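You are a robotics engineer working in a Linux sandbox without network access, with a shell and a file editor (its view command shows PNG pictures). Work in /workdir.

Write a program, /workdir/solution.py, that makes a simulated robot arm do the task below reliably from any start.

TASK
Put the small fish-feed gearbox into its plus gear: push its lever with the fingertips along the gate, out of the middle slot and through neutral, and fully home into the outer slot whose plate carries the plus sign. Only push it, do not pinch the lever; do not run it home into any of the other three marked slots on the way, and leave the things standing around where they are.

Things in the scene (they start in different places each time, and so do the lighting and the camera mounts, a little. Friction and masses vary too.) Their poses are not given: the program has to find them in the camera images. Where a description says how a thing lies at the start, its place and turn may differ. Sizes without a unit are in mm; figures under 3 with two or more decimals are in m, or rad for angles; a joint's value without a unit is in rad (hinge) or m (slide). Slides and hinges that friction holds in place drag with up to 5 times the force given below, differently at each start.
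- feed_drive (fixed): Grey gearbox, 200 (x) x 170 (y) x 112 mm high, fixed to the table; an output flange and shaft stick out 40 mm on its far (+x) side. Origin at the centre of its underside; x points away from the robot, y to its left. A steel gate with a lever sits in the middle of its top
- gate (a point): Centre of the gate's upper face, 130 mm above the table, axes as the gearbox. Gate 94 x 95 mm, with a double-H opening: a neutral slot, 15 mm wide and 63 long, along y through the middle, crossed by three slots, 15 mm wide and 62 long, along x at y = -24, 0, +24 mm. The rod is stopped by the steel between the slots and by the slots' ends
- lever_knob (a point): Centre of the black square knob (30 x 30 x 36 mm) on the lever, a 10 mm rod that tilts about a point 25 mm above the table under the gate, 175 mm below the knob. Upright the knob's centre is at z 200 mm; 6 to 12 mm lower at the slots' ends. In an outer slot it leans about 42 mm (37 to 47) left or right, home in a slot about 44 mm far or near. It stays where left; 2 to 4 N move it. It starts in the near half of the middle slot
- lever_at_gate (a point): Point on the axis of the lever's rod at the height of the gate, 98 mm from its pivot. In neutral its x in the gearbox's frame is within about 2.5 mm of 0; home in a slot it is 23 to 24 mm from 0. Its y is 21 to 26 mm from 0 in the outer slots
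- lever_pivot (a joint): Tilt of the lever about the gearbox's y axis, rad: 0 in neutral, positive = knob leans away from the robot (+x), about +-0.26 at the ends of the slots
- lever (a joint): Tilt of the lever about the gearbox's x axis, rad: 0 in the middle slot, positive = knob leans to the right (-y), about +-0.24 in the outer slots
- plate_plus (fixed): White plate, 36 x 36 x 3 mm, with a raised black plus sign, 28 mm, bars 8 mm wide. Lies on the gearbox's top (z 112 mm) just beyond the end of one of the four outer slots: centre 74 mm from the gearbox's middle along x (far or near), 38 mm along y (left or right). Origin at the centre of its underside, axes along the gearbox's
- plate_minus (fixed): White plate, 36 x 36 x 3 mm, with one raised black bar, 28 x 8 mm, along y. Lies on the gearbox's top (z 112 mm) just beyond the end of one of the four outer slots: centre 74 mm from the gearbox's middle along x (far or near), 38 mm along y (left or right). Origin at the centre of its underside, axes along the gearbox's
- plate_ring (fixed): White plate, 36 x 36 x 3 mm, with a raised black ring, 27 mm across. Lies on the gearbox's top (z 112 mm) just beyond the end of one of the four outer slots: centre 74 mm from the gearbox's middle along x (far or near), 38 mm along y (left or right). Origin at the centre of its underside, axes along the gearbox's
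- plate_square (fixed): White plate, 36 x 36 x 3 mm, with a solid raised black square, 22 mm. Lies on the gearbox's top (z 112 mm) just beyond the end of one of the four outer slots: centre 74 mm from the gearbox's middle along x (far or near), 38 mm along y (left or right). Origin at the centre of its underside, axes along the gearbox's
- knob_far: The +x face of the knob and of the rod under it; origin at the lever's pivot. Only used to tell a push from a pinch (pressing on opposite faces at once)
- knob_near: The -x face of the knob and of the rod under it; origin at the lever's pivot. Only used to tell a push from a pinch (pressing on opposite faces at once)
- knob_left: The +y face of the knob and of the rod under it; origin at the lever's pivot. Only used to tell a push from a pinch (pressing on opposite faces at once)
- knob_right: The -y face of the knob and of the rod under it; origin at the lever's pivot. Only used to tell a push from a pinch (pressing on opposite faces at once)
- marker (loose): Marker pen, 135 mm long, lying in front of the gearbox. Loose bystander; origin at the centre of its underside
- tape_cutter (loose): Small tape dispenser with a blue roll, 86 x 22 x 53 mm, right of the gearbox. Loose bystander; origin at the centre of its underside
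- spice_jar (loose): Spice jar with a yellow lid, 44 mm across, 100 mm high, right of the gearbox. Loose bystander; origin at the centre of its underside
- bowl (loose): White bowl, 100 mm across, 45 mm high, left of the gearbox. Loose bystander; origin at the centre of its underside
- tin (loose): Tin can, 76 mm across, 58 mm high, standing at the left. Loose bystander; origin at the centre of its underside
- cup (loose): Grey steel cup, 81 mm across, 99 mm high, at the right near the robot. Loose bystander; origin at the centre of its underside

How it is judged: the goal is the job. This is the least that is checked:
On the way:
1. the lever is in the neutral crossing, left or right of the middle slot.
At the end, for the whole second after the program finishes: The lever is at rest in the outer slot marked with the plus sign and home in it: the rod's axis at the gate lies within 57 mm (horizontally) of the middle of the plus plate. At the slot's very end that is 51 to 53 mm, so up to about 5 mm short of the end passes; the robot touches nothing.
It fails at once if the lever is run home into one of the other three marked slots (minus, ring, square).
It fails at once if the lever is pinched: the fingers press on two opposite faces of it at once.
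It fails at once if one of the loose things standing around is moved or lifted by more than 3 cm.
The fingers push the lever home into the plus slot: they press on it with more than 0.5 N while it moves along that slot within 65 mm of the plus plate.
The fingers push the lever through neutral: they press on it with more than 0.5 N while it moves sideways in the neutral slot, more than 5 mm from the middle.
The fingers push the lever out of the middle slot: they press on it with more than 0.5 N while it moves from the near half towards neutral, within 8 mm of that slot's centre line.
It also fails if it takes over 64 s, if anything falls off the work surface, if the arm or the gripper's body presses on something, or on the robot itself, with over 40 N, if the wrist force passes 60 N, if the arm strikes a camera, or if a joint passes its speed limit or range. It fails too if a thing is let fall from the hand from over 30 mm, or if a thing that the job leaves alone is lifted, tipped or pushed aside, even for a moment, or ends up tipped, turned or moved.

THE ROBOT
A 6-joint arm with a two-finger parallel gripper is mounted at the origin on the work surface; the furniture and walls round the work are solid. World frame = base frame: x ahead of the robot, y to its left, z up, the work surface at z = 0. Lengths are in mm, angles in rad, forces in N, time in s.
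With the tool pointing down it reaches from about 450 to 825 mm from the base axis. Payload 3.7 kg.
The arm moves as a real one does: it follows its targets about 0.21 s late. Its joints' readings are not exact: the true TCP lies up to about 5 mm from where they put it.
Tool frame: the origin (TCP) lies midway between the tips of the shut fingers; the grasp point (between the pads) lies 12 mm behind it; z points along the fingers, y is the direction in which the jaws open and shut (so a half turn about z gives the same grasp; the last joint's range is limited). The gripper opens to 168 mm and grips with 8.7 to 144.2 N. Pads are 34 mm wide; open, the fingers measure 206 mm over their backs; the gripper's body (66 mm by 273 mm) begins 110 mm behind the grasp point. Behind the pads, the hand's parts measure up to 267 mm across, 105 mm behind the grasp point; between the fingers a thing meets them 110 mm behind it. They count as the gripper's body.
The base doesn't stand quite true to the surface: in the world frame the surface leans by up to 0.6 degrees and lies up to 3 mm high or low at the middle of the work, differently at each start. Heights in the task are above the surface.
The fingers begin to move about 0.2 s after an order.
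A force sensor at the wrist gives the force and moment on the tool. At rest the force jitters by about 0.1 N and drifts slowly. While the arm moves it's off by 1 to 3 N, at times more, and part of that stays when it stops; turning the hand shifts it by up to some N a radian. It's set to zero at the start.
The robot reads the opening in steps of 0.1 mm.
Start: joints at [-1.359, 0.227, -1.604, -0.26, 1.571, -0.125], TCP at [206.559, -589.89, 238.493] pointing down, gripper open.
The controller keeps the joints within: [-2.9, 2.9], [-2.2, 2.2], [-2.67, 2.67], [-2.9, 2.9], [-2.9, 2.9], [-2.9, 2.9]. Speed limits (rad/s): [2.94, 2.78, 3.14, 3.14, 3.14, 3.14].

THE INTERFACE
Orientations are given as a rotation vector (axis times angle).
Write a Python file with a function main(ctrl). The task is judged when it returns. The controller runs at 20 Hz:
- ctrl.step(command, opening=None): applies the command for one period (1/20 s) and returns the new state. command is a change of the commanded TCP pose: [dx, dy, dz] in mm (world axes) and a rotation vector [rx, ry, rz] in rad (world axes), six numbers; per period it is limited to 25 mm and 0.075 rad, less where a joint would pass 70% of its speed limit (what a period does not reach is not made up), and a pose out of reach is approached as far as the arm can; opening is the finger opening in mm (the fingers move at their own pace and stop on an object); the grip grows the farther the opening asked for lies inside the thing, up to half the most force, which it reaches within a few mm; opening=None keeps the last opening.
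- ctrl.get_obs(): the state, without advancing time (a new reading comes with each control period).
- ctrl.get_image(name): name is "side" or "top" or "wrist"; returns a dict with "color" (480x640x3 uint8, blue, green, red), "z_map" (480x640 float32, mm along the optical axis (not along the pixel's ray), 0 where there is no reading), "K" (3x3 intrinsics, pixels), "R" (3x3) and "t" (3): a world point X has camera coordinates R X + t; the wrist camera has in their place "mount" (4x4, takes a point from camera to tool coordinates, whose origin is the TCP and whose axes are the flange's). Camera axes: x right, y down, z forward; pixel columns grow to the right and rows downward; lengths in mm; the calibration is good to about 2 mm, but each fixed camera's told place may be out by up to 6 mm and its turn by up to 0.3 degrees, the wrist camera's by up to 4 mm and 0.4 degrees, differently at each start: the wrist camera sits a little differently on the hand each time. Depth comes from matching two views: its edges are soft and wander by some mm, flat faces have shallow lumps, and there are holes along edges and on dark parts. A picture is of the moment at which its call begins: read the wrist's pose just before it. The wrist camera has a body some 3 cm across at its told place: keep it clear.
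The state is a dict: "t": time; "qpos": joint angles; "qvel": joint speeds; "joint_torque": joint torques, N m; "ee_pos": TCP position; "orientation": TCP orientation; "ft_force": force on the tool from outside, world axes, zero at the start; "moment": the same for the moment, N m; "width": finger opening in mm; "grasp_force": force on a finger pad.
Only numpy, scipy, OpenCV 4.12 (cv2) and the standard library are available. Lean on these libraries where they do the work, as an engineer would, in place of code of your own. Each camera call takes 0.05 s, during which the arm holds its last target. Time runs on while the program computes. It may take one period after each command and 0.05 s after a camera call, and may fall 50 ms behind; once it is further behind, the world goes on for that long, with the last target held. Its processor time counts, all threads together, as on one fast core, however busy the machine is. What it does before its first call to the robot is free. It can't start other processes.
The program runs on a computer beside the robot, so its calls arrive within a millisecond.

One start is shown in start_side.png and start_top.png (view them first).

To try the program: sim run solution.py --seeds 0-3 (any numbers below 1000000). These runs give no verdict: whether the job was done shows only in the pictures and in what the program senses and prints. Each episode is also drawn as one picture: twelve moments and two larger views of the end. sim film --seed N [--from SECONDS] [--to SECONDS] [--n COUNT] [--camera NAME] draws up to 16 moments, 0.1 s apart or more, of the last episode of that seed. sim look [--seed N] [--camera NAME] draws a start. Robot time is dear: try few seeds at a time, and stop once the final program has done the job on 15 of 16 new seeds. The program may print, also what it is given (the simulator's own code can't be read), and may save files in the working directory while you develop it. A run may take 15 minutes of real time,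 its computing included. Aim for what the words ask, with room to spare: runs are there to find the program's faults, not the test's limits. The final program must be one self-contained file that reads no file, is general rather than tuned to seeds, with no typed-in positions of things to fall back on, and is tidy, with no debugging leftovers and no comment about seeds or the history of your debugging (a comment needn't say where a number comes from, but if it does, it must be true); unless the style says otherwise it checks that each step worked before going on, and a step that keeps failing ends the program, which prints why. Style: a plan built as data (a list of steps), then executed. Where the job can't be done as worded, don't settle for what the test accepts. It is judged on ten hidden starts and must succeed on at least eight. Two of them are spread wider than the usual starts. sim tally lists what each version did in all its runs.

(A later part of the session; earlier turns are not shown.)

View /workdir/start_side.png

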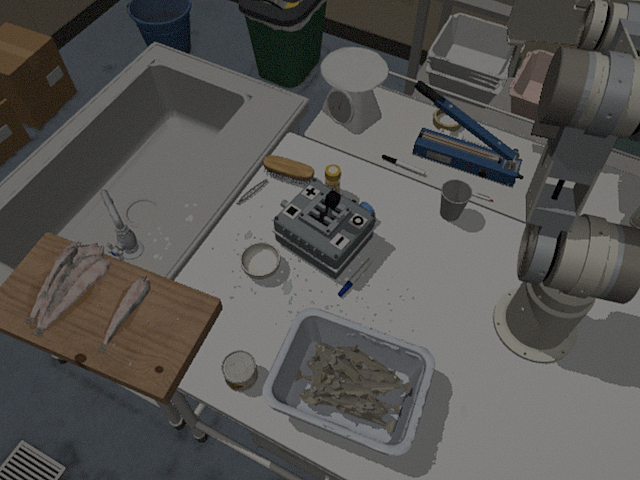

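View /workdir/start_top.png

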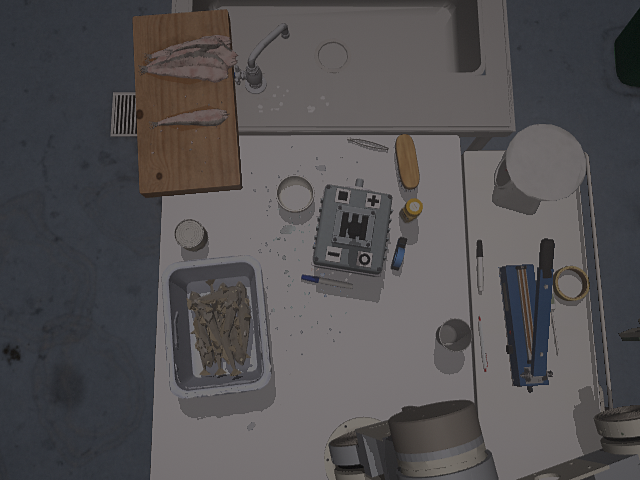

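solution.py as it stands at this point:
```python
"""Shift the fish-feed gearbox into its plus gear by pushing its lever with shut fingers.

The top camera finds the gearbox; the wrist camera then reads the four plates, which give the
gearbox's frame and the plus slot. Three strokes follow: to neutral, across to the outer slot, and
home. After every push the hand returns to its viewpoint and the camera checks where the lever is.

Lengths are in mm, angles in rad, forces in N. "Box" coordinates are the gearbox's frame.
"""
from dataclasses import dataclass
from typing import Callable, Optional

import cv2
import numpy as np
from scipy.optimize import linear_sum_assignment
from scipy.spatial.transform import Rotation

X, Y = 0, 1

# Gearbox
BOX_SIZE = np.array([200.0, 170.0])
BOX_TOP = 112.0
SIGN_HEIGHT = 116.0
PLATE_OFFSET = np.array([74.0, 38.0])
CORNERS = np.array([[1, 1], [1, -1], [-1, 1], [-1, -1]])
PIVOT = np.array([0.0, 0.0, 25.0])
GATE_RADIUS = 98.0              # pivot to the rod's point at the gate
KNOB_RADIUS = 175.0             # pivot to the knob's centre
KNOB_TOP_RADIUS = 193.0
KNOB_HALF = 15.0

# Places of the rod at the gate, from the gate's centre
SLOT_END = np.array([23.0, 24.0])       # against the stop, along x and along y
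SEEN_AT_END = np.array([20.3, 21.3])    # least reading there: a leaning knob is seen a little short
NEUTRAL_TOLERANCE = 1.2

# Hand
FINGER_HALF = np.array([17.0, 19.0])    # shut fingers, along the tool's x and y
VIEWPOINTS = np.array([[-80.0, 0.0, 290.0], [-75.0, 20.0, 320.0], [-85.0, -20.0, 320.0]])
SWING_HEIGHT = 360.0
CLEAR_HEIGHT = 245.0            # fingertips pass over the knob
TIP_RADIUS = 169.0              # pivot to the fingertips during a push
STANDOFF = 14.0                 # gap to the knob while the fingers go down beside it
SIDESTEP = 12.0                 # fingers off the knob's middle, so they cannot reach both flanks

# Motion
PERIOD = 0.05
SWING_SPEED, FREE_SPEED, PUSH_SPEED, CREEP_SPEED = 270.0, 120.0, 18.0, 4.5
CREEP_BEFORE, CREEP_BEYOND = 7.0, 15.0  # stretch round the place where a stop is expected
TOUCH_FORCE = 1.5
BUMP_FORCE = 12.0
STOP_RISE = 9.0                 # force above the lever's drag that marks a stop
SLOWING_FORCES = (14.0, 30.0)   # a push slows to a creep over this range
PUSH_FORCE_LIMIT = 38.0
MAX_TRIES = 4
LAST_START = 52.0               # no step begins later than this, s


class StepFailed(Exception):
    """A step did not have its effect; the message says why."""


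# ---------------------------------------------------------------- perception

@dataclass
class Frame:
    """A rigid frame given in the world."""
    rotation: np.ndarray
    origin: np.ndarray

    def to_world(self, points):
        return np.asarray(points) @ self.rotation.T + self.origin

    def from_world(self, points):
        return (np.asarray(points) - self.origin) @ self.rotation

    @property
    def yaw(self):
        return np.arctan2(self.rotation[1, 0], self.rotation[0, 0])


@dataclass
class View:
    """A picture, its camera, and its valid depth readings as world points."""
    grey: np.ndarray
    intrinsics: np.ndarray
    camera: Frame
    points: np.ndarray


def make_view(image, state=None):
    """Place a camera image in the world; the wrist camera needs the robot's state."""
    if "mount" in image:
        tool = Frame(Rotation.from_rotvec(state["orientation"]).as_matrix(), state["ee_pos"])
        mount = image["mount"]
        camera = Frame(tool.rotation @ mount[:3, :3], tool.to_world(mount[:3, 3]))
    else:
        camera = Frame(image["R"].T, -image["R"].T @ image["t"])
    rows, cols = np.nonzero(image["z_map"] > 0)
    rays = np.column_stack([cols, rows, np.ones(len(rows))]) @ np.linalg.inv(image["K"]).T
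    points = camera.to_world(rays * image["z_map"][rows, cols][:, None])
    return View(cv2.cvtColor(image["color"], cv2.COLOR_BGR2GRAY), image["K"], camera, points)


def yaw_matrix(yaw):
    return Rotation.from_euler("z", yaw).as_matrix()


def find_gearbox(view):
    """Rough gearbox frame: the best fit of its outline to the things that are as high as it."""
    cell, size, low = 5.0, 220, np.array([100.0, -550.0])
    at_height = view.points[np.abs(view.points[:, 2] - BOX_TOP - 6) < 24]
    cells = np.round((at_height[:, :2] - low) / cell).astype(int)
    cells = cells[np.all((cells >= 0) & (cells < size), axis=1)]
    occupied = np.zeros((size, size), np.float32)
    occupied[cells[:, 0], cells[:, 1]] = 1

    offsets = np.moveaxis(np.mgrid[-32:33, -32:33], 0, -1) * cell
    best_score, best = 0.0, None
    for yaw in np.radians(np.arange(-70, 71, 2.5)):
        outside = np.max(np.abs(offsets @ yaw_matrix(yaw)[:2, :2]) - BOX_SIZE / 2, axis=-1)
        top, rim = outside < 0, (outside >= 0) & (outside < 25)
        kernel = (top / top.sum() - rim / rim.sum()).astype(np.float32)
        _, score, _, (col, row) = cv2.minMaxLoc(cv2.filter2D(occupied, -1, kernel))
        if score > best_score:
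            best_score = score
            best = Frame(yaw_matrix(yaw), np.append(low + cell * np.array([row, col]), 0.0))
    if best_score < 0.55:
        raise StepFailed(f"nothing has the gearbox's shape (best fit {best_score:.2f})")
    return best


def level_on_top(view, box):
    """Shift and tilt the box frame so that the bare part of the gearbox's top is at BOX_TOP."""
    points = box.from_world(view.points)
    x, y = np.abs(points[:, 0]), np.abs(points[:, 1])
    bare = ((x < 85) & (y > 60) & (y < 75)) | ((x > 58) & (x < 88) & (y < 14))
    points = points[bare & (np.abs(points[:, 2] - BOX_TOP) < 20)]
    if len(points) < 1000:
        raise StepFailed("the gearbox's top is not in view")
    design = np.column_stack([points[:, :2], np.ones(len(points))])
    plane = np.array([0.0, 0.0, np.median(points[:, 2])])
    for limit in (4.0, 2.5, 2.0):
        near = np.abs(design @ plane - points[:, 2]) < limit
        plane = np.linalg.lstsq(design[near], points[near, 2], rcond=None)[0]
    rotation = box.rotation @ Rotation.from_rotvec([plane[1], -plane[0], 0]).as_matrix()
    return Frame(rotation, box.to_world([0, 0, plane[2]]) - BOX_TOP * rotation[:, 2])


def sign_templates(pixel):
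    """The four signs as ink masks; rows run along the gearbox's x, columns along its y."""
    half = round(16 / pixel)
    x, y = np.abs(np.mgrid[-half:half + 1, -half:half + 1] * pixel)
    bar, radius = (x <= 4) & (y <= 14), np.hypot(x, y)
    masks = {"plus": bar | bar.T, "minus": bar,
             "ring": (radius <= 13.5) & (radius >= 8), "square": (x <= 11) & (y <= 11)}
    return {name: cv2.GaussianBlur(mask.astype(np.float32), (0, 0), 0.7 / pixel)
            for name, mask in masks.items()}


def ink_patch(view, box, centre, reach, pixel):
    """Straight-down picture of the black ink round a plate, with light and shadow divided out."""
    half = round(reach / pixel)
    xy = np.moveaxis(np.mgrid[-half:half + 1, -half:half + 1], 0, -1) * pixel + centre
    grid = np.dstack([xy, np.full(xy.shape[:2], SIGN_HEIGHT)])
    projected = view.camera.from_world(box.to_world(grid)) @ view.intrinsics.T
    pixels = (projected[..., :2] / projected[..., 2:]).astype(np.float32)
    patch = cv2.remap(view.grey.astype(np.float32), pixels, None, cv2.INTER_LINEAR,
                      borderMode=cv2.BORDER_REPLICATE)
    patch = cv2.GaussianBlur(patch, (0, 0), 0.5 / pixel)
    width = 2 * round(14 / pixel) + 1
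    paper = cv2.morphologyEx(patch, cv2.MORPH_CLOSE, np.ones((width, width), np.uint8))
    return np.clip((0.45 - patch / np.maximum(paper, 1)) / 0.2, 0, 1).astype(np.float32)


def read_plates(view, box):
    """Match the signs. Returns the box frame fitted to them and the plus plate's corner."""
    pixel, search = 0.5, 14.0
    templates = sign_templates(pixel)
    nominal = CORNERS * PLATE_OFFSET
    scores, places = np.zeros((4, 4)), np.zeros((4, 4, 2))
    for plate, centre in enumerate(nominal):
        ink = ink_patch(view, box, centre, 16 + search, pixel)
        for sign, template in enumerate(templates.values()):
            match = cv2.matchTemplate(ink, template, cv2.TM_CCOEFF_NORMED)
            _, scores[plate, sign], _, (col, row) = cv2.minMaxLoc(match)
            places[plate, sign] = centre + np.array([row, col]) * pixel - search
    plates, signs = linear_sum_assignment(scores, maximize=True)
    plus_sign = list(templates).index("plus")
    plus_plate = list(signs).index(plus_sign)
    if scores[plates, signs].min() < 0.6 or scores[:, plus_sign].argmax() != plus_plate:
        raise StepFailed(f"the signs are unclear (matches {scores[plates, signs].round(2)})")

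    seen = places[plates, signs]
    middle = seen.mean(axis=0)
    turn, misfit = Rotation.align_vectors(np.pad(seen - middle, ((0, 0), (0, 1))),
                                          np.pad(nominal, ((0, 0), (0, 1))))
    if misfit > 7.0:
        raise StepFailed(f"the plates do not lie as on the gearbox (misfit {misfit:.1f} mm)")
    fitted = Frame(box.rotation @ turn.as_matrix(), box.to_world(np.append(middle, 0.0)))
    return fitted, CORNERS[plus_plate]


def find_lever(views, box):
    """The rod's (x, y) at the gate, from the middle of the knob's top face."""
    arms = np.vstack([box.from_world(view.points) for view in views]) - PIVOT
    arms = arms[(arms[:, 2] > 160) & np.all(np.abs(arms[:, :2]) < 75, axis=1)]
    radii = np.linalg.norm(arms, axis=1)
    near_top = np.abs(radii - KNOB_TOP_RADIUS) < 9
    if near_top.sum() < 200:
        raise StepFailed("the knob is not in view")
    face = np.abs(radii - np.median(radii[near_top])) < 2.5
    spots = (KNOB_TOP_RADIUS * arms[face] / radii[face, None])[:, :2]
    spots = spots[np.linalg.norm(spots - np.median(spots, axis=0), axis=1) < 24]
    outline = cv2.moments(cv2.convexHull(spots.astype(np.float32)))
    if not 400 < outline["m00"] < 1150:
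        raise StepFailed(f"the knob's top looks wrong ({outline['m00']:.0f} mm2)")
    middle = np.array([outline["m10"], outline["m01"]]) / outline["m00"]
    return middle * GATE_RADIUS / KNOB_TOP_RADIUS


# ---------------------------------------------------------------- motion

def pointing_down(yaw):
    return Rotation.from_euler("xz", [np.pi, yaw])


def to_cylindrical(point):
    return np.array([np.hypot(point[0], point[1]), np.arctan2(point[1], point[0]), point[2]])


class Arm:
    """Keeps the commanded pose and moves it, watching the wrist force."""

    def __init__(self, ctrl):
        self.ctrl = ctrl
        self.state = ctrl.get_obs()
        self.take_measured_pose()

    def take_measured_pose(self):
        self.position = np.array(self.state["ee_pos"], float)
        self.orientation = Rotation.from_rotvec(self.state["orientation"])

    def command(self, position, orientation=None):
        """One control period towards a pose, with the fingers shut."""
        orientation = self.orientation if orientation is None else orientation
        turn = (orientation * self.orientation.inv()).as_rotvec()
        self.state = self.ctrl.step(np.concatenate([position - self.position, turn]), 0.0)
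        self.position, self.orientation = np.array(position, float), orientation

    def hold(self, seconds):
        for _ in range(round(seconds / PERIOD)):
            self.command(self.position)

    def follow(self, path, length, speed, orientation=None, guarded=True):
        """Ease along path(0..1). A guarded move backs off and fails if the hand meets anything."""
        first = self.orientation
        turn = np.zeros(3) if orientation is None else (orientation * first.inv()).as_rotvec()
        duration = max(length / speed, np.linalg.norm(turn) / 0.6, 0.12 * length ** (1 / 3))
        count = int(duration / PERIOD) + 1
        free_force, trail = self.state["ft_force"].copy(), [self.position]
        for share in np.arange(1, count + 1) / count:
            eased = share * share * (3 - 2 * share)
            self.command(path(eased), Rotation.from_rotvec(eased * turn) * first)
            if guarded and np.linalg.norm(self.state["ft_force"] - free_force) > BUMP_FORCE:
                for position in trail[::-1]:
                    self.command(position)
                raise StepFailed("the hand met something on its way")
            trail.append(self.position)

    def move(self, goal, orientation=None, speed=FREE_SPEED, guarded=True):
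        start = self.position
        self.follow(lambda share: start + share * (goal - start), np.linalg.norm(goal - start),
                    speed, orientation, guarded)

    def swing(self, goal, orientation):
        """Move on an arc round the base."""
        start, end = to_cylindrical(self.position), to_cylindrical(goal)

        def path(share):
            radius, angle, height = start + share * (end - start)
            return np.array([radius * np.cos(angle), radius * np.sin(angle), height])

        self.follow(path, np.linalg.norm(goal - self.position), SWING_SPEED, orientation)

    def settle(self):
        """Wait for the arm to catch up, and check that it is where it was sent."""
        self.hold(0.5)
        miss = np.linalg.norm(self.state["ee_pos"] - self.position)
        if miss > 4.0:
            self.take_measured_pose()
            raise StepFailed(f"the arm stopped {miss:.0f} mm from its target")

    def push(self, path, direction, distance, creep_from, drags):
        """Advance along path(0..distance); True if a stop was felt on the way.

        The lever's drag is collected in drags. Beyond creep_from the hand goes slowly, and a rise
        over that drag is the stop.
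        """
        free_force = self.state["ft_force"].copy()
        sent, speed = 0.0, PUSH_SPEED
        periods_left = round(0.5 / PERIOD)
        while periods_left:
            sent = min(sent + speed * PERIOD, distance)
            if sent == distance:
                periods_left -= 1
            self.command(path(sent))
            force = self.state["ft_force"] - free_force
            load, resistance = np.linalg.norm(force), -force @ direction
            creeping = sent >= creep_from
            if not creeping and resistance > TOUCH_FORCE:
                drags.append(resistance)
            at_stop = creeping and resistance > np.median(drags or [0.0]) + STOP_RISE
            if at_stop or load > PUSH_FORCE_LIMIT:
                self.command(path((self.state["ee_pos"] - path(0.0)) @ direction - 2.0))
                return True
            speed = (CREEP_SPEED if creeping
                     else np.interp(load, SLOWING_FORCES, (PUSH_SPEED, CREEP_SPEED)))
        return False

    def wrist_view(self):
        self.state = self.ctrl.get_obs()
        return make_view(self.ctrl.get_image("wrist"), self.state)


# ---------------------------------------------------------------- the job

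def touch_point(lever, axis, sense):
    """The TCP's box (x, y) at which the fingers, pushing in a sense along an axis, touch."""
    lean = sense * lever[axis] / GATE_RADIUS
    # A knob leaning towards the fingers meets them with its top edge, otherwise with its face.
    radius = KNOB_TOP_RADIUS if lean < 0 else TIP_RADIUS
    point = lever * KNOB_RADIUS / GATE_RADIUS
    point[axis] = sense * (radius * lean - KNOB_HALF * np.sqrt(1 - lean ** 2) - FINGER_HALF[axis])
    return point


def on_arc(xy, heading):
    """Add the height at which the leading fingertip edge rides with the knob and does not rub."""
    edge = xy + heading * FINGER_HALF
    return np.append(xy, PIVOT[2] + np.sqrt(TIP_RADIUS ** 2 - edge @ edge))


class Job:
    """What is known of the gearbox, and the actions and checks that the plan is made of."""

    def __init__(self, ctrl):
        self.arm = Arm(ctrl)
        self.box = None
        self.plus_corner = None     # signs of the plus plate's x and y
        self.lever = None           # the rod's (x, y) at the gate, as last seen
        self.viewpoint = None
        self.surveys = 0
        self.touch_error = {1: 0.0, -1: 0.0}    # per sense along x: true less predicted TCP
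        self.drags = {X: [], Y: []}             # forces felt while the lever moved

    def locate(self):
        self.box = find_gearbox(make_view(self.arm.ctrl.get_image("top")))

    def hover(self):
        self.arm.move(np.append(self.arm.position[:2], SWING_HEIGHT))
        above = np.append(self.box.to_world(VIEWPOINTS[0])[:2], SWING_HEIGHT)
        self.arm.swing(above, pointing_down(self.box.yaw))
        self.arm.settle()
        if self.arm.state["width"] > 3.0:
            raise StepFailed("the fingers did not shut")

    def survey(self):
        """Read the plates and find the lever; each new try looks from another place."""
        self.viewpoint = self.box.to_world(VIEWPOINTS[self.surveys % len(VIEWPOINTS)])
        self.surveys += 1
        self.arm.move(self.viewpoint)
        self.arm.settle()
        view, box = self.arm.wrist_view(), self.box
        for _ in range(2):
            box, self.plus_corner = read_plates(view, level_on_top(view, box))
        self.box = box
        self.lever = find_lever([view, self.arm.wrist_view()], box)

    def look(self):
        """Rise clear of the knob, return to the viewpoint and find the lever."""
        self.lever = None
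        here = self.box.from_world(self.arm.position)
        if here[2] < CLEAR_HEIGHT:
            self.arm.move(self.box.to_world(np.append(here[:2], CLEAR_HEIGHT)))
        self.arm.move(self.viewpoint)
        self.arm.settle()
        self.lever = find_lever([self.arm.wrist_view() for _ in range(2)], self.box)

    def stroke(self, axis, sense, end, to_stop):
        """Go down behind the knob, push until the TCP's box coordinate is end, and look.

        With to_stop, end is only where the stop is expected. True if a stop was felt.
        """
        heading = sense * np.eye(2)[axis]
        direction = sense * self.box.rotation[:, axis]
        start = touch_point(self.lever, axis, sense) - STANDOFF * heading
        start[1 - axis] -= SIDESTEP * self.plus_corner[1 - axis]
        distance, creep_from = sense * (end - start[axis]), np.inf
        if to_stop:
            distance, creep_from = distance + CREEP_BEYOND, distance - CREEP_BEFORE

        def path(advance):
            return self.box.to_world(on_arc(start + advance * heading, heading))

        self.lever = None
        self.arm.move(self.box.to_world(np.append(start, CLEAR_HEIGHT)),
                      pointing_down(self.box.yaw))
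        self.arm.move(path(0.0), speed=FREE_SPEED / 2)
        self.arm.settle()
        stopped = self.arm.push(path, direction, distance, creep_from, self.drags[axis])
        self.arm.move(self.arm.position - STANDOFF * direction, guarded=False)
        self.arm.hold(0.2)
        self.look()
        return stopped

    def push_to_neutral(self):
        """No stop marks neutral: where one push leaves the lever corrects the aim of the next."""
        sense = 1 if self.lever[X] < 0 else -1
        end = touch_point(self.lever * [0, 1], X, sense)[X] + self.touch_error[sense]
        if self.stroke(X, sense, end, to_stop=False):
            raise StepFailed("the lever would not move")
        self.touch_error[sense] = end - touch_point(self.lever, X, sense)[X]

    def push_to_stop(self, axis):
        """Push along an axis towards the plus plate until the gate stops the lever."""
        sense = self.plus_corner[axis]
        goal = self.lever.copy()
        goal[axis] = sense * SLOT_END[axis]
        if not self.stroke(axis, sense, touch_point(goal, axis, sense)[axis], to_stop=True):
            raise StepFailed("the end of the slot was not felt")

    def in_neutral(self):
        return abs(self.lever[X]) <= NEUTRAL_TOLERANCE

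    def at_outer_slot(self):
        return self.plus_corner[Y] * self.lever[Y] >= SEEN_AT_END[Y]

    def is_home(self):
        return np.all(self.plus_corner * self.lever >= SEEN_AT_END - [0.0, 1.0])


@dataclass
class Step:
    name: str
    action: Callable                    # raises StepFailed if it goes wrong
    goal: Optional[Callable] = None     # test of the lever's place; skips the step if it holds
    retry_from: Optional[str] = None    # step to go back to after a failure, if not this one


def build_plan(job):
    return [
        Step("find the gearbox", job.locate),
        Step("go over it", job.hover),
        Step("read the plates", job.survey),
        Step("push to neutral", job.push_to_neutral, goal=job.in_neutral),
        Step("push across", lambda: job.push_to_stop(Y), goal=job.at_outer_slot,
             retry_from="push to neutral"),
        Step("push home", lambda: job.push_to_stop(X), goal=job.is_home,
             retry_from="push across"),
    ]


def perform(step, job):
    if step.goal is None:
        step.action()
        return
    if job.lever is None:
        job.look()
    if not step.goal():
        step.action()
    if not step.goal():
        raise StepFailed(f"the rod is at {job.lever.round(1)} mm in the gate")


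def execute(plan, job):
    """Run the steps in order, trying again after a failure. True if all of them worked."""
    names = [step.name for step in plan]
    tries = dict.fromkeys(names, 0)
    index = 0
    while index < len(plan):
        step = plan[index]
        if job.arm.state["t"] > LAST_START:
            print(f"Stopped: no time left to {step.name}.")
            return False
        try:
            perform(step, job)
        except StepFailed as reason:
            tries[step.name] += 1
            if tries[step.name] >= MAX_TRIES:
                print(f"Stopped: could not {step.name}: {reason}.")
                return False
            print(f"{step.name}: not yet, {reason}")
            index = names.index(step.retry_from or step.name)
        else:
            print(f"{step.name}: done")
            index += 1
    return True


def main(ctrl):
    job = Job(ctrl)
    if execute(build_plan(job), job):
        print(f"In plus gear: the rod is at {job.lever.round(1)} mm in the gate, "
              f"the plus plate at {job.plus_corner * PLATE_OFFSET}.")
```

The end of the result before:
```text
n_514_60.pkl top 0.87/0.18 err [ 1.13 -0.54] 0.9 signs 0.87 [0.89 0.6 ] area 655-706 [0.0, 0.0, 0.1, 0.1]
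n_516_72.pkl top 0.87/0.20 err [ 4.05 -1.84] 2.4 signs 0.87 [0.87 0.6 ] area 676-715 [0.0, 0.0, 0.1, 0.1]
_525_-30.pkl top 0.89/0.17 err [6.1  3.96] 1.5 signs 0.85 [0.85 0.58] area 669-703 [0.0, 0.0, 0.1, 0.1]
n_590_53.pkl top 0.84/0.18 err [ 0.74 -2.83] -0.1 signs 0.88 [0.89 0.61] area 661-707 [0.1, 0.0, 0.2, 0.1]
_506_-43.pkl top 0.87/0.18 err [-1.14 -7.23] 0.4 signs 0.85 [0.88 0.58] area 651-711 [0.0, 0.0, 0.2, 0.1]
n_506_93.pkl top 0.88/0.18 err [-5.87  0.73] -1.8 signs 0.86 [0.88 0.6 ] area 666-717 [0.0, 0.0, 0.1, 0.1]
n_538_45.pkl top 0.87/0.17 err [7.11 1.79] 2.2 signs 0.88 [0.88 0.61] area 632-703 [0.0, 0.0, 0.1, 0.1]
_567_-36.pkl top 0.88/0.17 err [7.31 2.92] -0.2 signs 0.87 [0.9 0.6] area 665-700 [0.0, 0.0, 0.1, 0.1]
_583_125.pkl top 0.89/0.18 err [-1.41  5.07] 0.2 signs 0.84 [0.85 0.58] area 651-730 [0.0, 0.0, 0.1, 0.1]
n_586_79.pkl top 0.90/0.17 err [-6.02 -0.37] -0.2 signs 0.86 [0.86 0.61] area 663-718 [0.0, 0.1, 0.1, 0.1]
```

```bash
cd /workdir; python3 - <<'E'
s=open('solution.py').read()
def rep(a,b):
    global s
    assert s.count(a)==1,a
    s=s.replace(a,b)
rep("STOP_RISE = 9.0 ","STOP_RISE = 13.0")
rep("# least reading there: a leaning knob is seen a little short","# least reading that counts as being there")
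open('solution.py','w').write(s)
open('dev.py','w').write(s.replace("{1: 0.0, -1: 0.0}","{1: 15.0, -1: 0.0}")+open('wrap_tail.py').read())
E
sim run dev.py --seeds 10; awk 'length>100' solution.py; sed -n '1,62p;205,480p' solution.py
```

```text
seed 10: ran (42.02 s, 0.12 s of it while the program computed)
  peaks (forces smoothed over 0.04 s; joint_speed as a share of its limit): {'wrist_N': 23.45, 'joint_speed': 0.26}
  printed:
    find the gearbox: done
    go over it: done
    read the plates: done
      push [65.4] False drag 3.9 t 11.6167
      look [ 5.64 -0.95] {1: 15.0, -1: 0.0}
    push to neutral: not yet, the rod is at [ 5.6 -1. ] mm in the gate
      push [25.1] False drag 3.8 t 18.2167
      look [ 0.3  -1.06] {1: np.float64(5.256776979787784), -1: 0.0}
    push to neutral: done
      push [72.9 50.9] True drag 5.8 t 28.6667
      look [ 0.16 22.64] {1: np.float64(5.256776979787784), -1: np.float64(-0.5881341360826298)}
    push across: done
      push [69.4 47.4] True drag 3.9 t 38.2667
      look [-21.82  22.54] {1: np.float64(5.256776979787784), -1: np.float64(-0.5881341360826298)}
    push home: done
    In plus gear: the rod is at [-21.8  22.5] mm in the gate, the plus plate at [-74.  38.].
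    box [512.2  33.6   2.4] -12.6
seed 10 drawn, picture: /workdir/pics/film_16_10.png
1 run
"""Shift the fish-feed gearbox into its plus gear by pushing its lever with shut fingers.

The top camera finds the gearbox; the wrist camera then reads the four plates, which give the
gearbox's frame and the plus slot. Three strokes follow: to neutral, across to the outer slot, and
home. After every push the hand returns to its viewpoint and the camera checks where the lever is.

Lengths are in mm, angles in rad, forces in N. "Box" coordinates are the gearbox's frame.
"""
from dataclasses import dataclass
from typing import Callable, Optional

import cv2
import numpy as np
from scipy.optimize import linear_sum_assignment
from scipy.spatial.transform import Rotation

X, Y = 0, 1

# Gearbox
BOX_SIZE = np.array([200.0, 170.0])
BOX_TOP = 112.0
SIGN_HEIGHT = 116.0
PLATE_OFFSET = np.array([74.0, 38.0])
CORNERS = np.array([[1, 1], [1, -1], [-1, 1], [-1, -1]])
PIVOT = np.array([0.0, 0.0, 25.0])
GATE_RADIUS = 98.0              # pivot to the rod's point at the gate
KNOB_RADIUS = 175.0             # pivot to the knob's centre
KNOB_TOP_RADIUS = 193.0
KNOB_HALF = 15.0

# Places of the rod at the gate, from the gate's centre
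SLOT_END = np.array([23.0, 24.0])       # against the stop, along x and along y
SEEN_AT_END = np.array([20.3, 21.3])    # least reading that counts as being there
NEUTRAL_TOLERANCE = 1.2

# Hand
FINGER_HALF = np.array([17.0, 19.0])    # shut fingers, along the tool's x and y
VIEWPOINTS = np.array([[-80.0, 0.0, 290.0], [-75.0, 20.0, 320.0], [-85.0, -20.0, 320.0]])
SWING_HEIGHT = 360.0
CLEAR_HEIGHT = 245.0            # fingertips pass over the knob
TIP_RADIUS = 169.0              # pivot to the fingertips during a push
STANDOFF = 14.0                 # gap to the knob while the fingers go down beside it
SIDESTEP = 12.0                 # fingers off the knob's middle, so they cannot reach both flanks

# Motion
PERIOD = 0.05
SWING_SPEED, FREE_SPEED, PUSH_SPEED, CREEP_SPEED = 270.0, 120.0, 18.0, 4.5
CREEP_BEFORE, CREEP_BEYOND = 7.0, 15.0  # stretch round the place where a stop is expected
TOUCH_FORCE = 1.5
BUMP_FORCE = 12.0
STOP_RISE = 13.0                # force above the lever's drag that marks a stop
SLOWING_FORCES = (14.0, 30.0)   # a push slows to a creep over this range
PUSH_FORCE_LIMIT = 38.0
MAX_TRIES = 4
LAST_START = 52.0               # no step begins later than this, s


class StepFailed(Exception):
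    """A step did not have its effect; the message says why."""


# ---------------------------------------------------------------- perception
    arms = np.vstack([box.from_world(view.points) for view in views]) - PIVOT
    arms = arms[(arms[:, 2] > 160) & np.all(np.abs(arms[:, :2]) < 75, axis=1)]
    radii = np.linalg.norm(arms, axis=1)
    near_top = np.abs(radii - KNOB_TOP_RADIUS) < 9
    if near_top.sum() < 200:
        raise StepFailed("the knob is not in view")
    face = np.abs(radii - np.median(radii[near_top])) < 2.5
    spots = (KNOB_TOP_RADIUS * arms[face] / radii[face, None])[:, :2]
    spots = spots[np.linalg.norm(spots - np.median(spots, axis=0), axis=1) < 24]
    outline = cv2.moments(cv2.convexHull(spots.astype(np.float32)))
    if not 400 < outline["m00"] < 1150:
        raise StepFailed(f"the knob's top looks wrong ({outline['m00']:.0f} mm2)")
    middle = np.array([outline["m10"], outline["m01"]]) / outline["m00"]
    return middle * GATE_RADIUS / KNOB_TOP_RADIUS


# ---------------------------------------------------------------- motion

def pointing_down(yaw):
    return Rotation.from_euler("xz", [np.pi, yaw])


def to_cylindrical(point):
    return np.array([np.hypot(point[0], point[1]), np.arctan2(point[1], point[0]), point[2]])


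class Arm:
    """Keeps the commanded pose and moves it, watching the wrist force."""

    def __init__(self, ctrl):
        self.ctrl = ctrl
        self.state = ctrl.get_obs()
        self.take_measured_pose()

    def take_measured_pose(self):
        self.position = np.array(self.state["ee_pos"], float)
        self.orientation = Rotation.from_rotvec(self.state["orientation"])

    def command(self, position, orientation=None):
        """One control period towards a pose, with the fingers shut."""
        orientation = self.orientation if orientation is None else orientation
        turn = (orientation * self.orientation.inv()).as_rotvec()
        self.state = self.ctrl.step(np.concatenate([position - self.position, turn]), 0.0)
        self.position, self.orientation = np.array(position, float), orientation

    def hold(self, seconds):
        for _ in range(round(seconds / PERIOD)):
            self.command(self.position)

    def follow(self, path, length, speed, orientation=None, guarded=True):
        """Ease along path(0..1). A guarded move backs off and fails if the hand meets anything."""
        first = self.orientation
        turn = np.zeros(3) if orientation is None else (orientation * first.inv()).as_rotvec()
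        duration = max(length / speed, np.linalg.norm(turn) / 0.6, 0.12 * length ** (1 / 3))
        count = int(duration / PERIOD) + 1
        free_force, trail = self.state["ft_force"].copy(), [self.position]
        for share in np.arange(1, count + 1) / count:
            eased = share * share * (3 - 2 * share)
            self.command(path(eased), Rotation.from_rotvec(eased * turn) * first)
            if guarded and np.linalg.norm(self.state["ft_force"] - free_force) > BUMP_FORCE:
                for position in trail[::-1]:
                    self.command(position)
                raise StepFailed("the hand met something on its way")
            trail.append(self.position)

    def move(self, goal, orientation=None, speed=FREE_SPEED, guarded=True):
        start = self.position
        self.follow(lambda share: start + share * (goal - start), np.linalg.norm(goal - start),
                    speed, orientation, guarded)

    def swing(self, goal, orientation):
        """Move on an arc round the base."""
        start, end = to_cylindrical(self.position), to_cylindrical(goal)

        def path(share):
            radius, angle, height = start + share * (end - start)
            return np.array([radius * np.cos(angle), radius * np.sin(angle), height])

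        self.follow(path, np.linalg.norm(goal - self.position), SWING_SPEED, orientation)

    def settle(self):
        """Wait for the arm to catch up, and check that it is where it was sent."""
        self.hold(0.5)
        miss = np.linalg.norm(self.state["ee_pos"] - self.position)
        if miss > 4.0:
            self.take_measured_pose()
            raise StepFailed(f"the arm stopped {miss:.0f} mm from its target")

    def push(self, path, direction, distance, creep_from, drags):
        """Advance along path(0..distance); True if a stop was felt on the way.

        The lever's drag is collected in drags. Beyond creep_from the hand goes slowly, and a rise
        over that drag is the stop.
        """
        free_force = self.state["ft_force"].copy()
        sent, speed = 0.0, PUSH_SPEED
        periods_left = round(0.5 / PERIOD)
        while periods_left:
            sent = min(sent + speed * PERIOD, distance)
            if sent == distance:
                periods_left -= 1
            self.command(path(sent))
            force = self.state["ft_force"] - free_force
            load, resistance = np.linalg.norm(force), -force @ direction
            creeping = sent >= creep_from
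            if not creeping and resistance > TOUCH_FORCE:
                drags.append(resistance)
            at_stop = creeping and resistance > np.median(drags or [0.0]) + STOP_RISE
            if at_stop or load > PUSH_FORCE_LIMIT:
                self.command(path((self.state["ee_pos"] - path(0.0)) @ direction - 2.0))
                return True
            speed = (CREEP_SPEED if creeping
                     else np.interp(load, SLOWING_FORCES, (PUSH_SPEED, CREEP_SPEED)))
        return False

    def wrist_view(self):
        self.state = self.ctrl.get_obs()
        return make_view(self.ctrl.get_image("wrist"), self.state)


# ---------------------------------------------------------------- the job

def touch_point(lever, axis, sense):
    """The TCP's box (x, y) at which the fingers, pushing in a sense along an axis, touch."""
    lean = sense * lever[axis] / GATE_RADIUS
    # A knob leaning towards the fingers meets them with its top edge, otherwise with its face.
    radius = KNOB_TOP_RADIUS if lean < 0 else TIP_RADIUS
    point = lever * KNOB_RADIUS / GATE_RADIUS
    point[axis] = sense * (radius * lean - KNOB_HALF * np.sqrt(1 - lean ** 2) - FINGER_HALF[axis])
    return point


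def on_arc(xy, heading):
    """Add the height at which the leading fingertip edge rides with the knob and does not rub."""
    edge = xy + heading * FINGER_HALF
    return np.append(xy, PIVOT[2] + np.sqrt(TIP_RADIUS ** 2 - edge @ edge))


class Job:
    """What is known of the gearbox, and the actions and checks that the plan is made of."""

    def __init__(self, ctrl):
        self.arm = Arm(ctrl)
        self.box = None
        self.plus_corner = None     # signs of the plus plate's x and y
        self.lever = None           # the rod's (x, y) at the gate, as last seen
        self.viewpoint = None
        self.surveys = 0
        self.touch_error = {1: 0.0, -1: 0.0}    # per sense along x: true less predicted TCP
        self.drags = {X: [], Y: []}             # forces felt while the lever moved

    def locate(self):
        self.box = find_gearbox(make_view(self.arm.ctrl.get_image("top")))

    def hover(self):
        self.arm.move(np.append(self.arm.position[:2], SWING_HEIGHT))
        above = np.append(self.box.to_world(VIEWPOINTS[0])[:2], SWING_HEIGHT)
        self.arm.swing(above, pointing_down(self.box.yaw))
        self.arm.settle()
        if self.arm.state["width"] > 3.0:
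            raise StepFailed("the fingers did not shut")

    def survey(self):
        """Read the plates and find the lever; each new try looks from another place."""
        self.viewpoint = self.box.to_world(VIEWPOINTS[self.surveys % len(VIEWPOINTS)])
        self.surveys += 1
        self.arm.move(self.viewpoint)
        self.arm.settle()
        view, box = self.arm.wrist_view(), self.box
        for _ in range(2):
            box, self.plus_corner = read_plates(view, level_on_top(view, box))
        self.box = box
        self.lever = find_lever([view, self.arm.wrist_view()], box)

    def look(self):
        """Rise clear of the knob, return to the viewpoint and find the lever."""
        self.lever = None
        here = self.box.from_world(self.arm.position)
        if here[2] < CLEAR_HEIGHT:
            self.arm.move(self.box.to_world(np.append(here[:2], CLEAR_HEIGHT)))
        self.arm.move(self.viewpoint)
        self.arm.settle()
        self.lever = find_lever([self.arm.wrist_view() for _ in range(2)], self.box)

    def stroke(self, axis, sense, end, to_stop):
        """Go down behind the knob, push until the TCP's box coordinate is end, and look.

        With to_stop, end is only where the stop is expected. True if a stop was felt.
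        """
        heading = sense * np.eye(2)[axis]
        direction = sense * self.box.rotation[:, axis]
        start = touch_point(self.lever, axis, sense) - STANDOFF * heading
        start[1 - axis] -= SIDESTEP * self.plus_corner[1 - axis]
        distance, creep_from = sense * (end - start[axis]), np.inf
        if to_stop:
            distance, creep_from = distance + CREEP_BEYOND, distance - CREEP_BEFORE

        def path(advance):
            return self.box.to_world(on_arc(start + advance * heading, heading))

        self.lever = None
        self.arm.move(self.box.to_world(np.append(start, CLEAR_HEIGHT)),
                      pointing_down(self.box.yaw))
        self.arm.move(path(0.0), speed=FREE_SPEED / 2)
        self.arm.settle()
        stopped = self.arm.push(path, direction, distance, creep_from, self.drags[axis])
        self.arm.move(self.arm.position - STANDOFF * direction, guarded=False)
        self.arm.hold(0.2)
        self.look()
        return stopped

    def push_to_neutral(self):
        """No stop marks neutral: where one push leaves the lever corrects the aim of the next."""
        sense = 1 if self.lever[X] < 0 else -1
        end = touch_point(self.lever * [0, 1], X, sense)[X] + self.touch_error[sense]
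        if self.stroke(X, sense, end, to_stop=False):
            raise StepFailed("the lever would not move")
        self.touch_error[sense] = end - touch_point(self.lever, X, sense)[X]

    def push_to_stop(self, axis):
        """Push along an axis towards the plus plate until the gate stops the lever."""
        sense = self.plus_corner[axis]
        goal = self.lever.copy()
        goal[axis] = sense * SLOT_END[axis]
        if not self.stroke(axis, sense, touch_point(goal, axis, sense)[axis], to_stop=True):
            raise StepFailed("the end of the slot was not felt")

    def in_neutral(self):
        return abs(self.lever[X]) <= NEUTRAL_TOLERANCE

    def at_outer_slot(self):
        return self.plus_corner[Y] * self.lever[Y] >= SEEN_AT_END[Y]

    def is_home(self):
        return np.all(self.plus_corner * self.lever >= SEEN_AT_END - [0.0, 1.0])


@dataclass
class Step:
    name: str
    action: Callable                    # raises StepFailed if it goes wrong
    goal: Optional[Callable] = None     # test of the lever's place; skips the step if it holds
    retry_from: Optional[str] = None    # step to go back to after a failure, if not this one


def build_plan(job):
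    return [
        Step("find the gearbox", job.locate),
        Step("go over it", job.hover),
        Step("read the plates", job.survey),
        Step("push to neutral", job.push_to_neutral, goal=job.in_neutral),
        Step("push across", lambda: job.push_to_stop(Y), goal=job.at_outer_slot,
             retry_from="push to neutral"),
        Step("push home", lambda: job.push_to_stop(X), goal=job.is_home,
             retry_from="push across"),
    ]


def perform(step, job):
    if step.goal is None:
        step.action()
        return
    if job.lever is None:
        job.look()
    if not step.goal():
        step.action()
    if not step.goal():
        raise StepFailed(f"the rod is at {job.lever.round(1)} mm in the gate")


def execute(plan, job):
    """Run the steps in order, trying again after a failure. True if all of them worked."""
    names = [step.name for step in plan]
    tries = dict.fromkeys(names, 0)
    index = 0
    while index < len(plan):
```

```bash
cd /workdir; md5sum solution.py; sim run solution.py --seeds 100-103 | tee f1.log | grep -v ': done\|drawn'; if [ $(grep -c 'In plus' f1.log) = 4 ]; then sim run solution.py --seeds 104-107 | tee f2.log | grep -v ': done\|drawn'; fi
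```

```text
bafe6b7347acfba349c5b4ccd47425bc  solution.py
seed 100: ran (40.74 s, 0.19 s of it while the program computed)
  peaks (forces smoothed over 0.04 s; joint_speed as a share of its limit): {'wrist_N': 29.04, 'joint_speed': 0.25}
  printed:
    push to neutral: not yet, the rod is at [-3.4  0.5] mm in the gate
    In plus gear: the rod is at [-21.4  22.8] mm in the gate, the plus plate at [-74.  38.].
seed 101: ran (39.93 s, 0.12 s of it while the program computed)
  peaks (forces smoothed over 0.04 s; joint_speed as a share of its limit): {'wrist_N': 23.95, 'joint_speed': 0.25}
  printed:
    push to neutral: not yet, the rod is at [-1.7 -0.7] mm in the gate
    In plus gear: the rod is at [ 22.4 -22.8] mm in the gate, the plus plate at [ 74. -38.].
seed 102: ran (34.44 s, 0.14 s of it while the program computed)
  peaks (forces smoothed over 0.04 s; joint_speed as a share of its limit): {'wrist_N': 20.32, 'joint_speed': 0.24}
  printed:
    In plus gear: the rod is at [-22.1 -23.8] mm in the gate, the plus plate at [-74. -38.].
seed 103: ran (38.88 s, 0.12 s of it while the program computed)
  peaks (forces smoothed over 0.04 s; joint_speed as a share of its limit): {'wrist_N': 27.22, 'joint_speed': 0.26}
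  printed:
    push to neutral: not yet, the rod is at [-2.8  0.4] mm in the gate
    In plus gear: the rod is at [-21.8 -23.2] mm in the gate, the plus plate at [-74. -38.].
4 run
seed 104: ran (39.97 s, 0.12 s of it while the program computed)
  peaks (forces smoothed over 0.04 s; joint_speed as a share of its limit): {'wrist_N': 28.64, 'joint_speed': 0.26}
  printed:
    push to neutral: not yet, the rod is at [-3.  1.] mm in the gate
    In plus gear: the rod is at [21.5 22.6] mm in the gate, the plus plate at [74. 38.].
seed 105: ran (39.88 s, 0.12 s of it while the program computed)
  peaks (forces smoothed over 0.04 s; joint_speed as a share of its limit): {'wrist_N': 30.19, 'joint_speed': 0.26}
  printed:
    push to neutral: not yet, the rod is at [-1.8  0.5] mm in the gate
    In plus gear: the rod is at [21.5 23. ] mm in the gate, the plus plate at [74. 38.].
seed 106: ran (40.78 s, 0.13 s of it while the program computed)
  peaks (forces smoothed over 0.04 s; joint_speed as a share of its limit): {'wrist_N': 24.59, 'joint_speed': 0.25}
  printed:
    push to neutral: not yet, the rod is at [-1.5  0.7] mm in the gate
    In plus gear: the rod is at [-21.8 -23.5] mm in the gate, the plus plate at [-74. -38.].
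seed 107: ran (40.38 s, 0.12 s of it while the program computed)
  peaks (forces smoothed over 0.04 s; joint_speed as a share of its limit): {'wrist_N': 24.71, 'joint_speed': 0.24}
  printed:
    push to neutral: not yet, the rod is at [-2.   0.7] mm in the gate
    In plus gear: the rod is at [-20.8  23.7] mm in the gate, the plus plate at [-74.  38.].
4 run
```

```bash
cd /workdir; sim run solution.py --seeds 108-111 | tee f3.log | grep -v ': done\|drawn'; if [ $(grep -c 'In plus' f3.log) = 4 ]; then sim run solution.py --seeds 112-115 | tee f4.log | grep -v ': done\|drawn'; fi; sim tally
python3 - <<'E'
import cv2,glob,numpy as np,re
t=[]
for s in range(100,116):
    f=glob.glob(f'pics/film_*_{s}.png')
    if not f: continue
    c=cv2.resize(cv2.imread(f[0])[675:935,180:450],None,fx=1.5,fy=1.5); cv2.putText(c,str(s),(5,25),0,.8,(0,0,255),2); t.append(c)
cv2.imwrite('v.png',np.vstack([np.hstack(t[i:i+4]) for i in range(0,len(t),4)]))
L=''.join(open(f).read() for f in sorted(glob.glob('f?.log')))
d=[np.linalg.norm(np.array(a.split(),float)-np.array(b.split(),float)) for a,b in re.findall(r'gear: the rod is at \[(.*?)\].*?at \[(.*?)\]',L)]
print(len(d),np.round(d,1))
E
```

View /workdir/v.png

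```text
seed 108: ran (40.59 s, 0.19 s of it while the program computed)
  peaks (forces smoothed over 0.04 s; joint_speed as a share of its limit): {'wrist_N': 24.87, 'joint_speed': 0.25}
  printed:
    push to neutral: not yet, the rod is at [-2.3 -0.5] mm in the gate
    In plus gear: the rod is at [ 22.5 -22.8] mm in the gate, the plus plate at [ 74. -38.].
seed 109: ran (42.39 s, 0.09 s of it while the program computed)
  peaks (forces smoothed over 0.04 s; joint_speed as a share of its limit): {'wrist_N': 31.4, 'joint_speed': 0.25}
  printed:
    push to neutral: not yet, the rod is at [-1.7 -0.5] mm in the gate
    In plus gear: the rod is at [-21.4  22.8] mm in the gate, the plus plate at [-74.  38.].
seed 110: ran (41.31 s, 0.16 s of it while the program computed)
  peaks (forces smoothed over 0.04 s; joint_speed as a share of its limit): {'wrist_N': 24.72, 'joint_speed': 0.25}
  printed:
    push to neutral: not yet, the rod is at [-3.  -0.3] mm in the gate
    In plus gear: the rod is at [-21.1  23. ] mm in the gate, the plus plate at [-74.  38.].
seed 111: ran (38.87 s, 0.17 s of it while the program computed)
  peaks (forces smoothed over 0.04 s; joint_speed as a share of its limit): {'wrist_N': 29.47, 'joint_speed': 0.26}
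  printed:
    push to neutral: not yet, the rod is at [-2.3 -0. ] mm in the gate
    In plus gear: the rod is at [ 21.4 -23. ] mm in the gate, the plus plate at [ 74. -38.].
4 run
seed 112: ran (34.03 s, 0.17 s of it while the program computed)
  peaks (forces smoothed over 0.04 s; joint_speed as a share of its limit): {'wrist_N': 21.69, 'joint_speed': 0.26}
  printed:
    In plus gear: the rod is at [ 22.1 -22.6] mm in the gate, the plus plate at [ 74. -38.].
seed 113: ran (34.63 s, 0.18 s of it while the program computed)
  peaks (forces smoothed over 0.04 s; joint_speed as a share of its limit): {'wrist_N': 22.49, 'joint_speed': 0.25}
  printed:
    In plus gear: the rod is at [-21.3 -22.7] mm in the gate, the plus plate at [-74. -38.].
seed 114: ran (40.88 s, 0.12 s of it while the program computed)
  peaks (forces smoothed over 0.04 s; joint_speed as a share of its limit): {'wrist_N': 29.23, 'joint_speed': 0.22}
  printed:
    push to neutral: not yet, the rod is at [-2.9  0.7] mm in the gate
    In plus gear: the rod is at [-20.9 -23.1] mm in the gate, the plus plate at [-74. -38.].
seed 115: ran (38.22 s, 0.12 s of it while the program computed)
  peaks (forces smoothed over 0.04 s; joint_speed as a share of its limit): {'wrist_N': 23.56, 'joint_speed': 0.25}
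  printed:
    push to neutral: not yet, the rod is at [-1.2  0.5] mm in the gate
    In plus gear: the rod is at [21.5 22.8] mm in the gate, the plus plate at [74. 38.].
4 run
version 1, cap.py: 2 runs, on seeds 0-1; peak wrist force 0 N, highest fall 0 mm, largest shift of a thing to be left alone 0 mm
version 2, cap2.py: 2 runs, on seeds 0-1; peak wrist force 2 N, highest fall 0 mm, largest shift of a thing to be left alone 0 mm
version 3, dev.py: 2 runs, on seeds 0-1; peak wrist force 14 N, highest fall 0 mm, largest shift of a thing to be left alone 0 mm
version 4, exp.py: 1 runs, on seeds 1; peak wrist force 37 N, highest fall 0 mm, largest shift of a thing to be left alone 0 mm
version 5, dev.py: 4 runs, on seeds 2-5; peak wrist force 23 N, highest fall 0 mm, largest shift of a thing to be left alone 0 mm
version 6, dev.py: 4 runs, on seeds 6-9; peak wrist force 22 N, highest fall 0 mm, largest shift of a thing to be left alone 0 mm
version 7, dev.py: 1 runs, on seeds 10; peak wrist force 23 N, highest fall 0 mm, largest shift of a thing to be left alone 0 mm
version 8, solution.py as it stands: 16 runs, on seeds 100-115; peak wrist force 31 N, highest fall 0 mm, largest shift of a thing to be left alone 0 mm
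16 [54.8 53.8 53.8 54.3 54.7 54.6 54.2 55.1 53.7 54.8 55.  54.7 54.1 54.9
 55.2 54.7]
```

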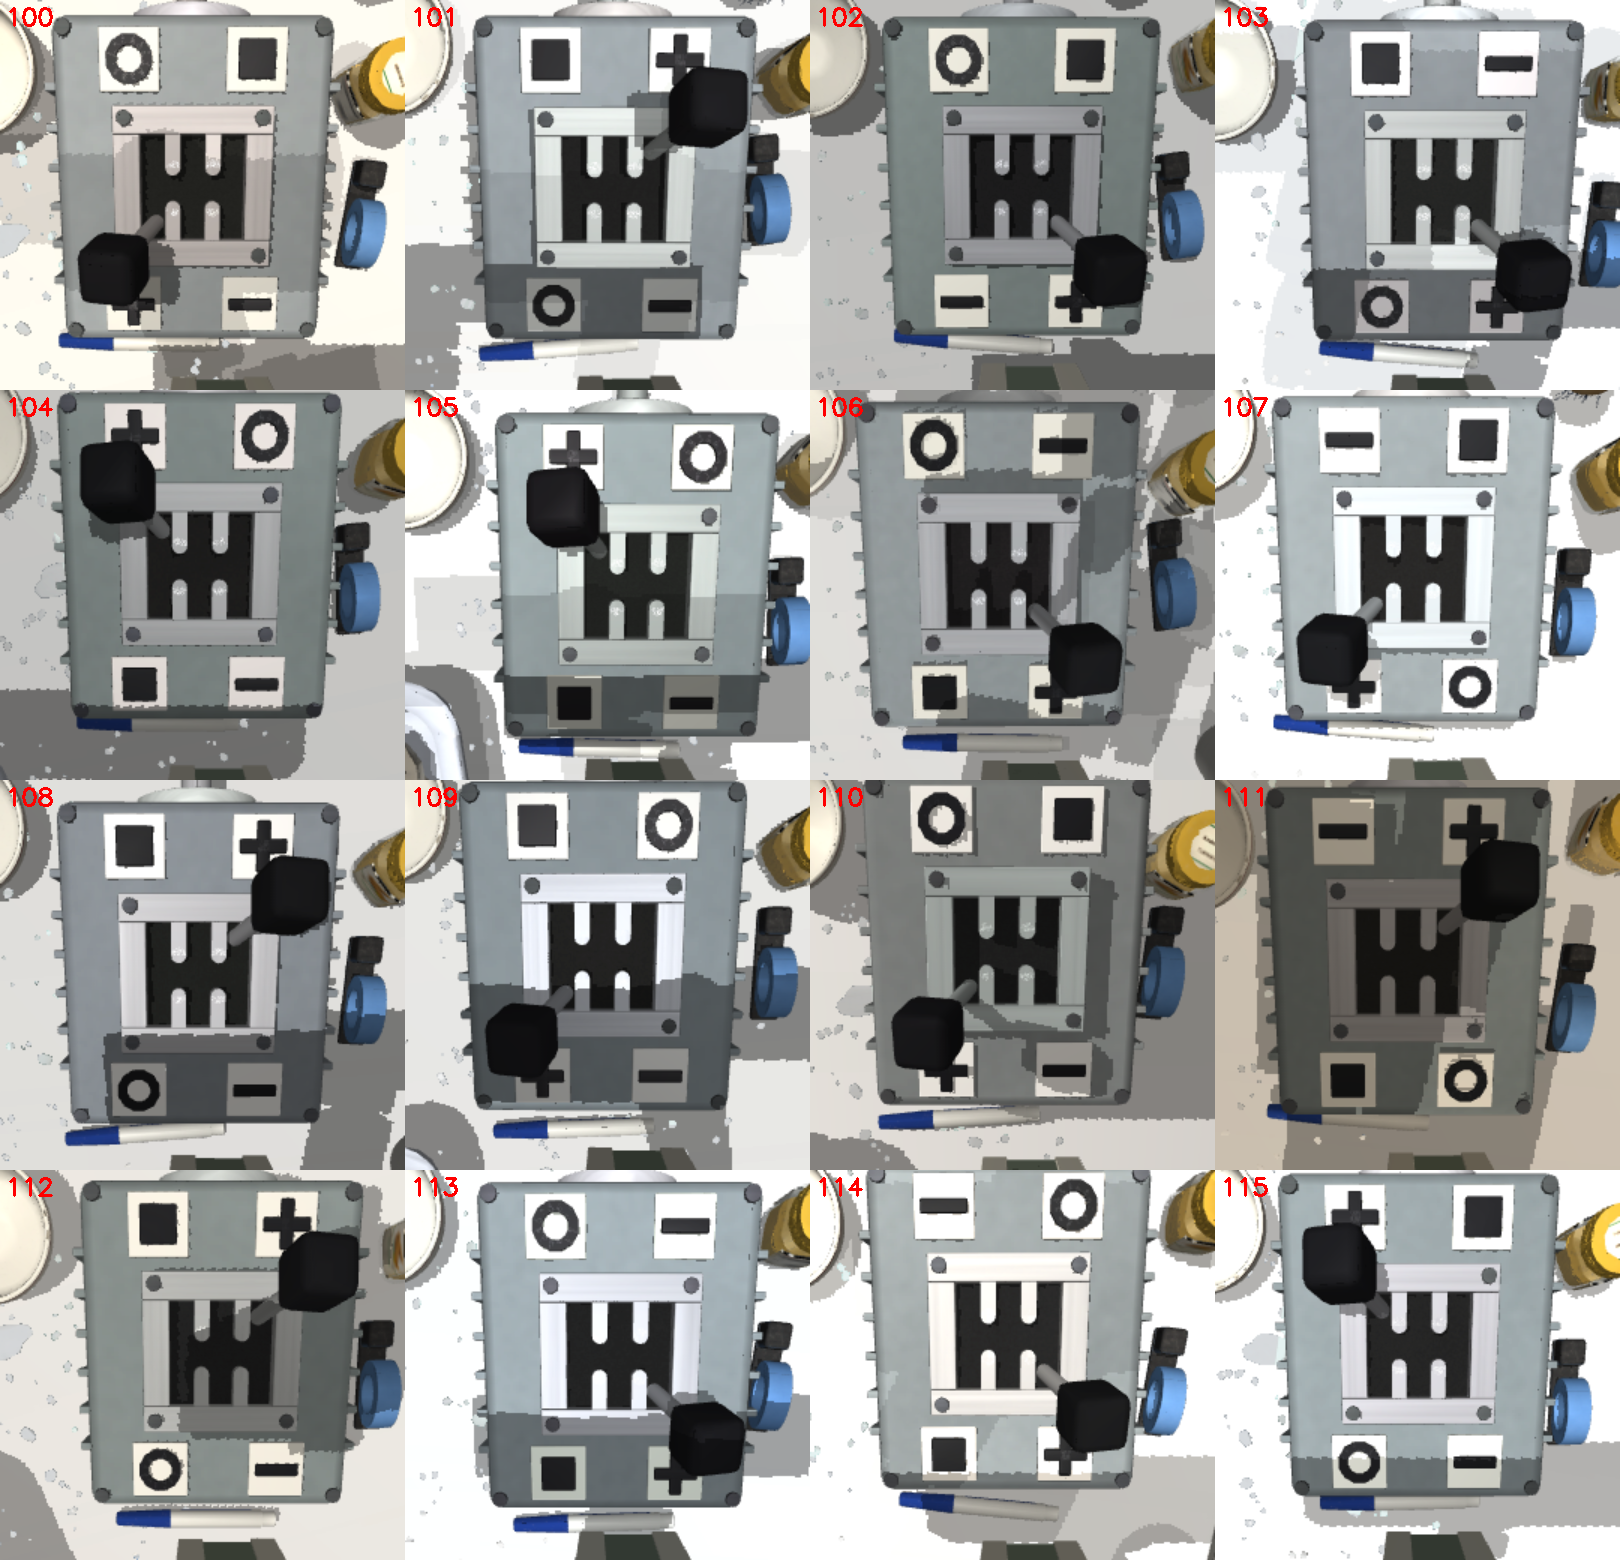

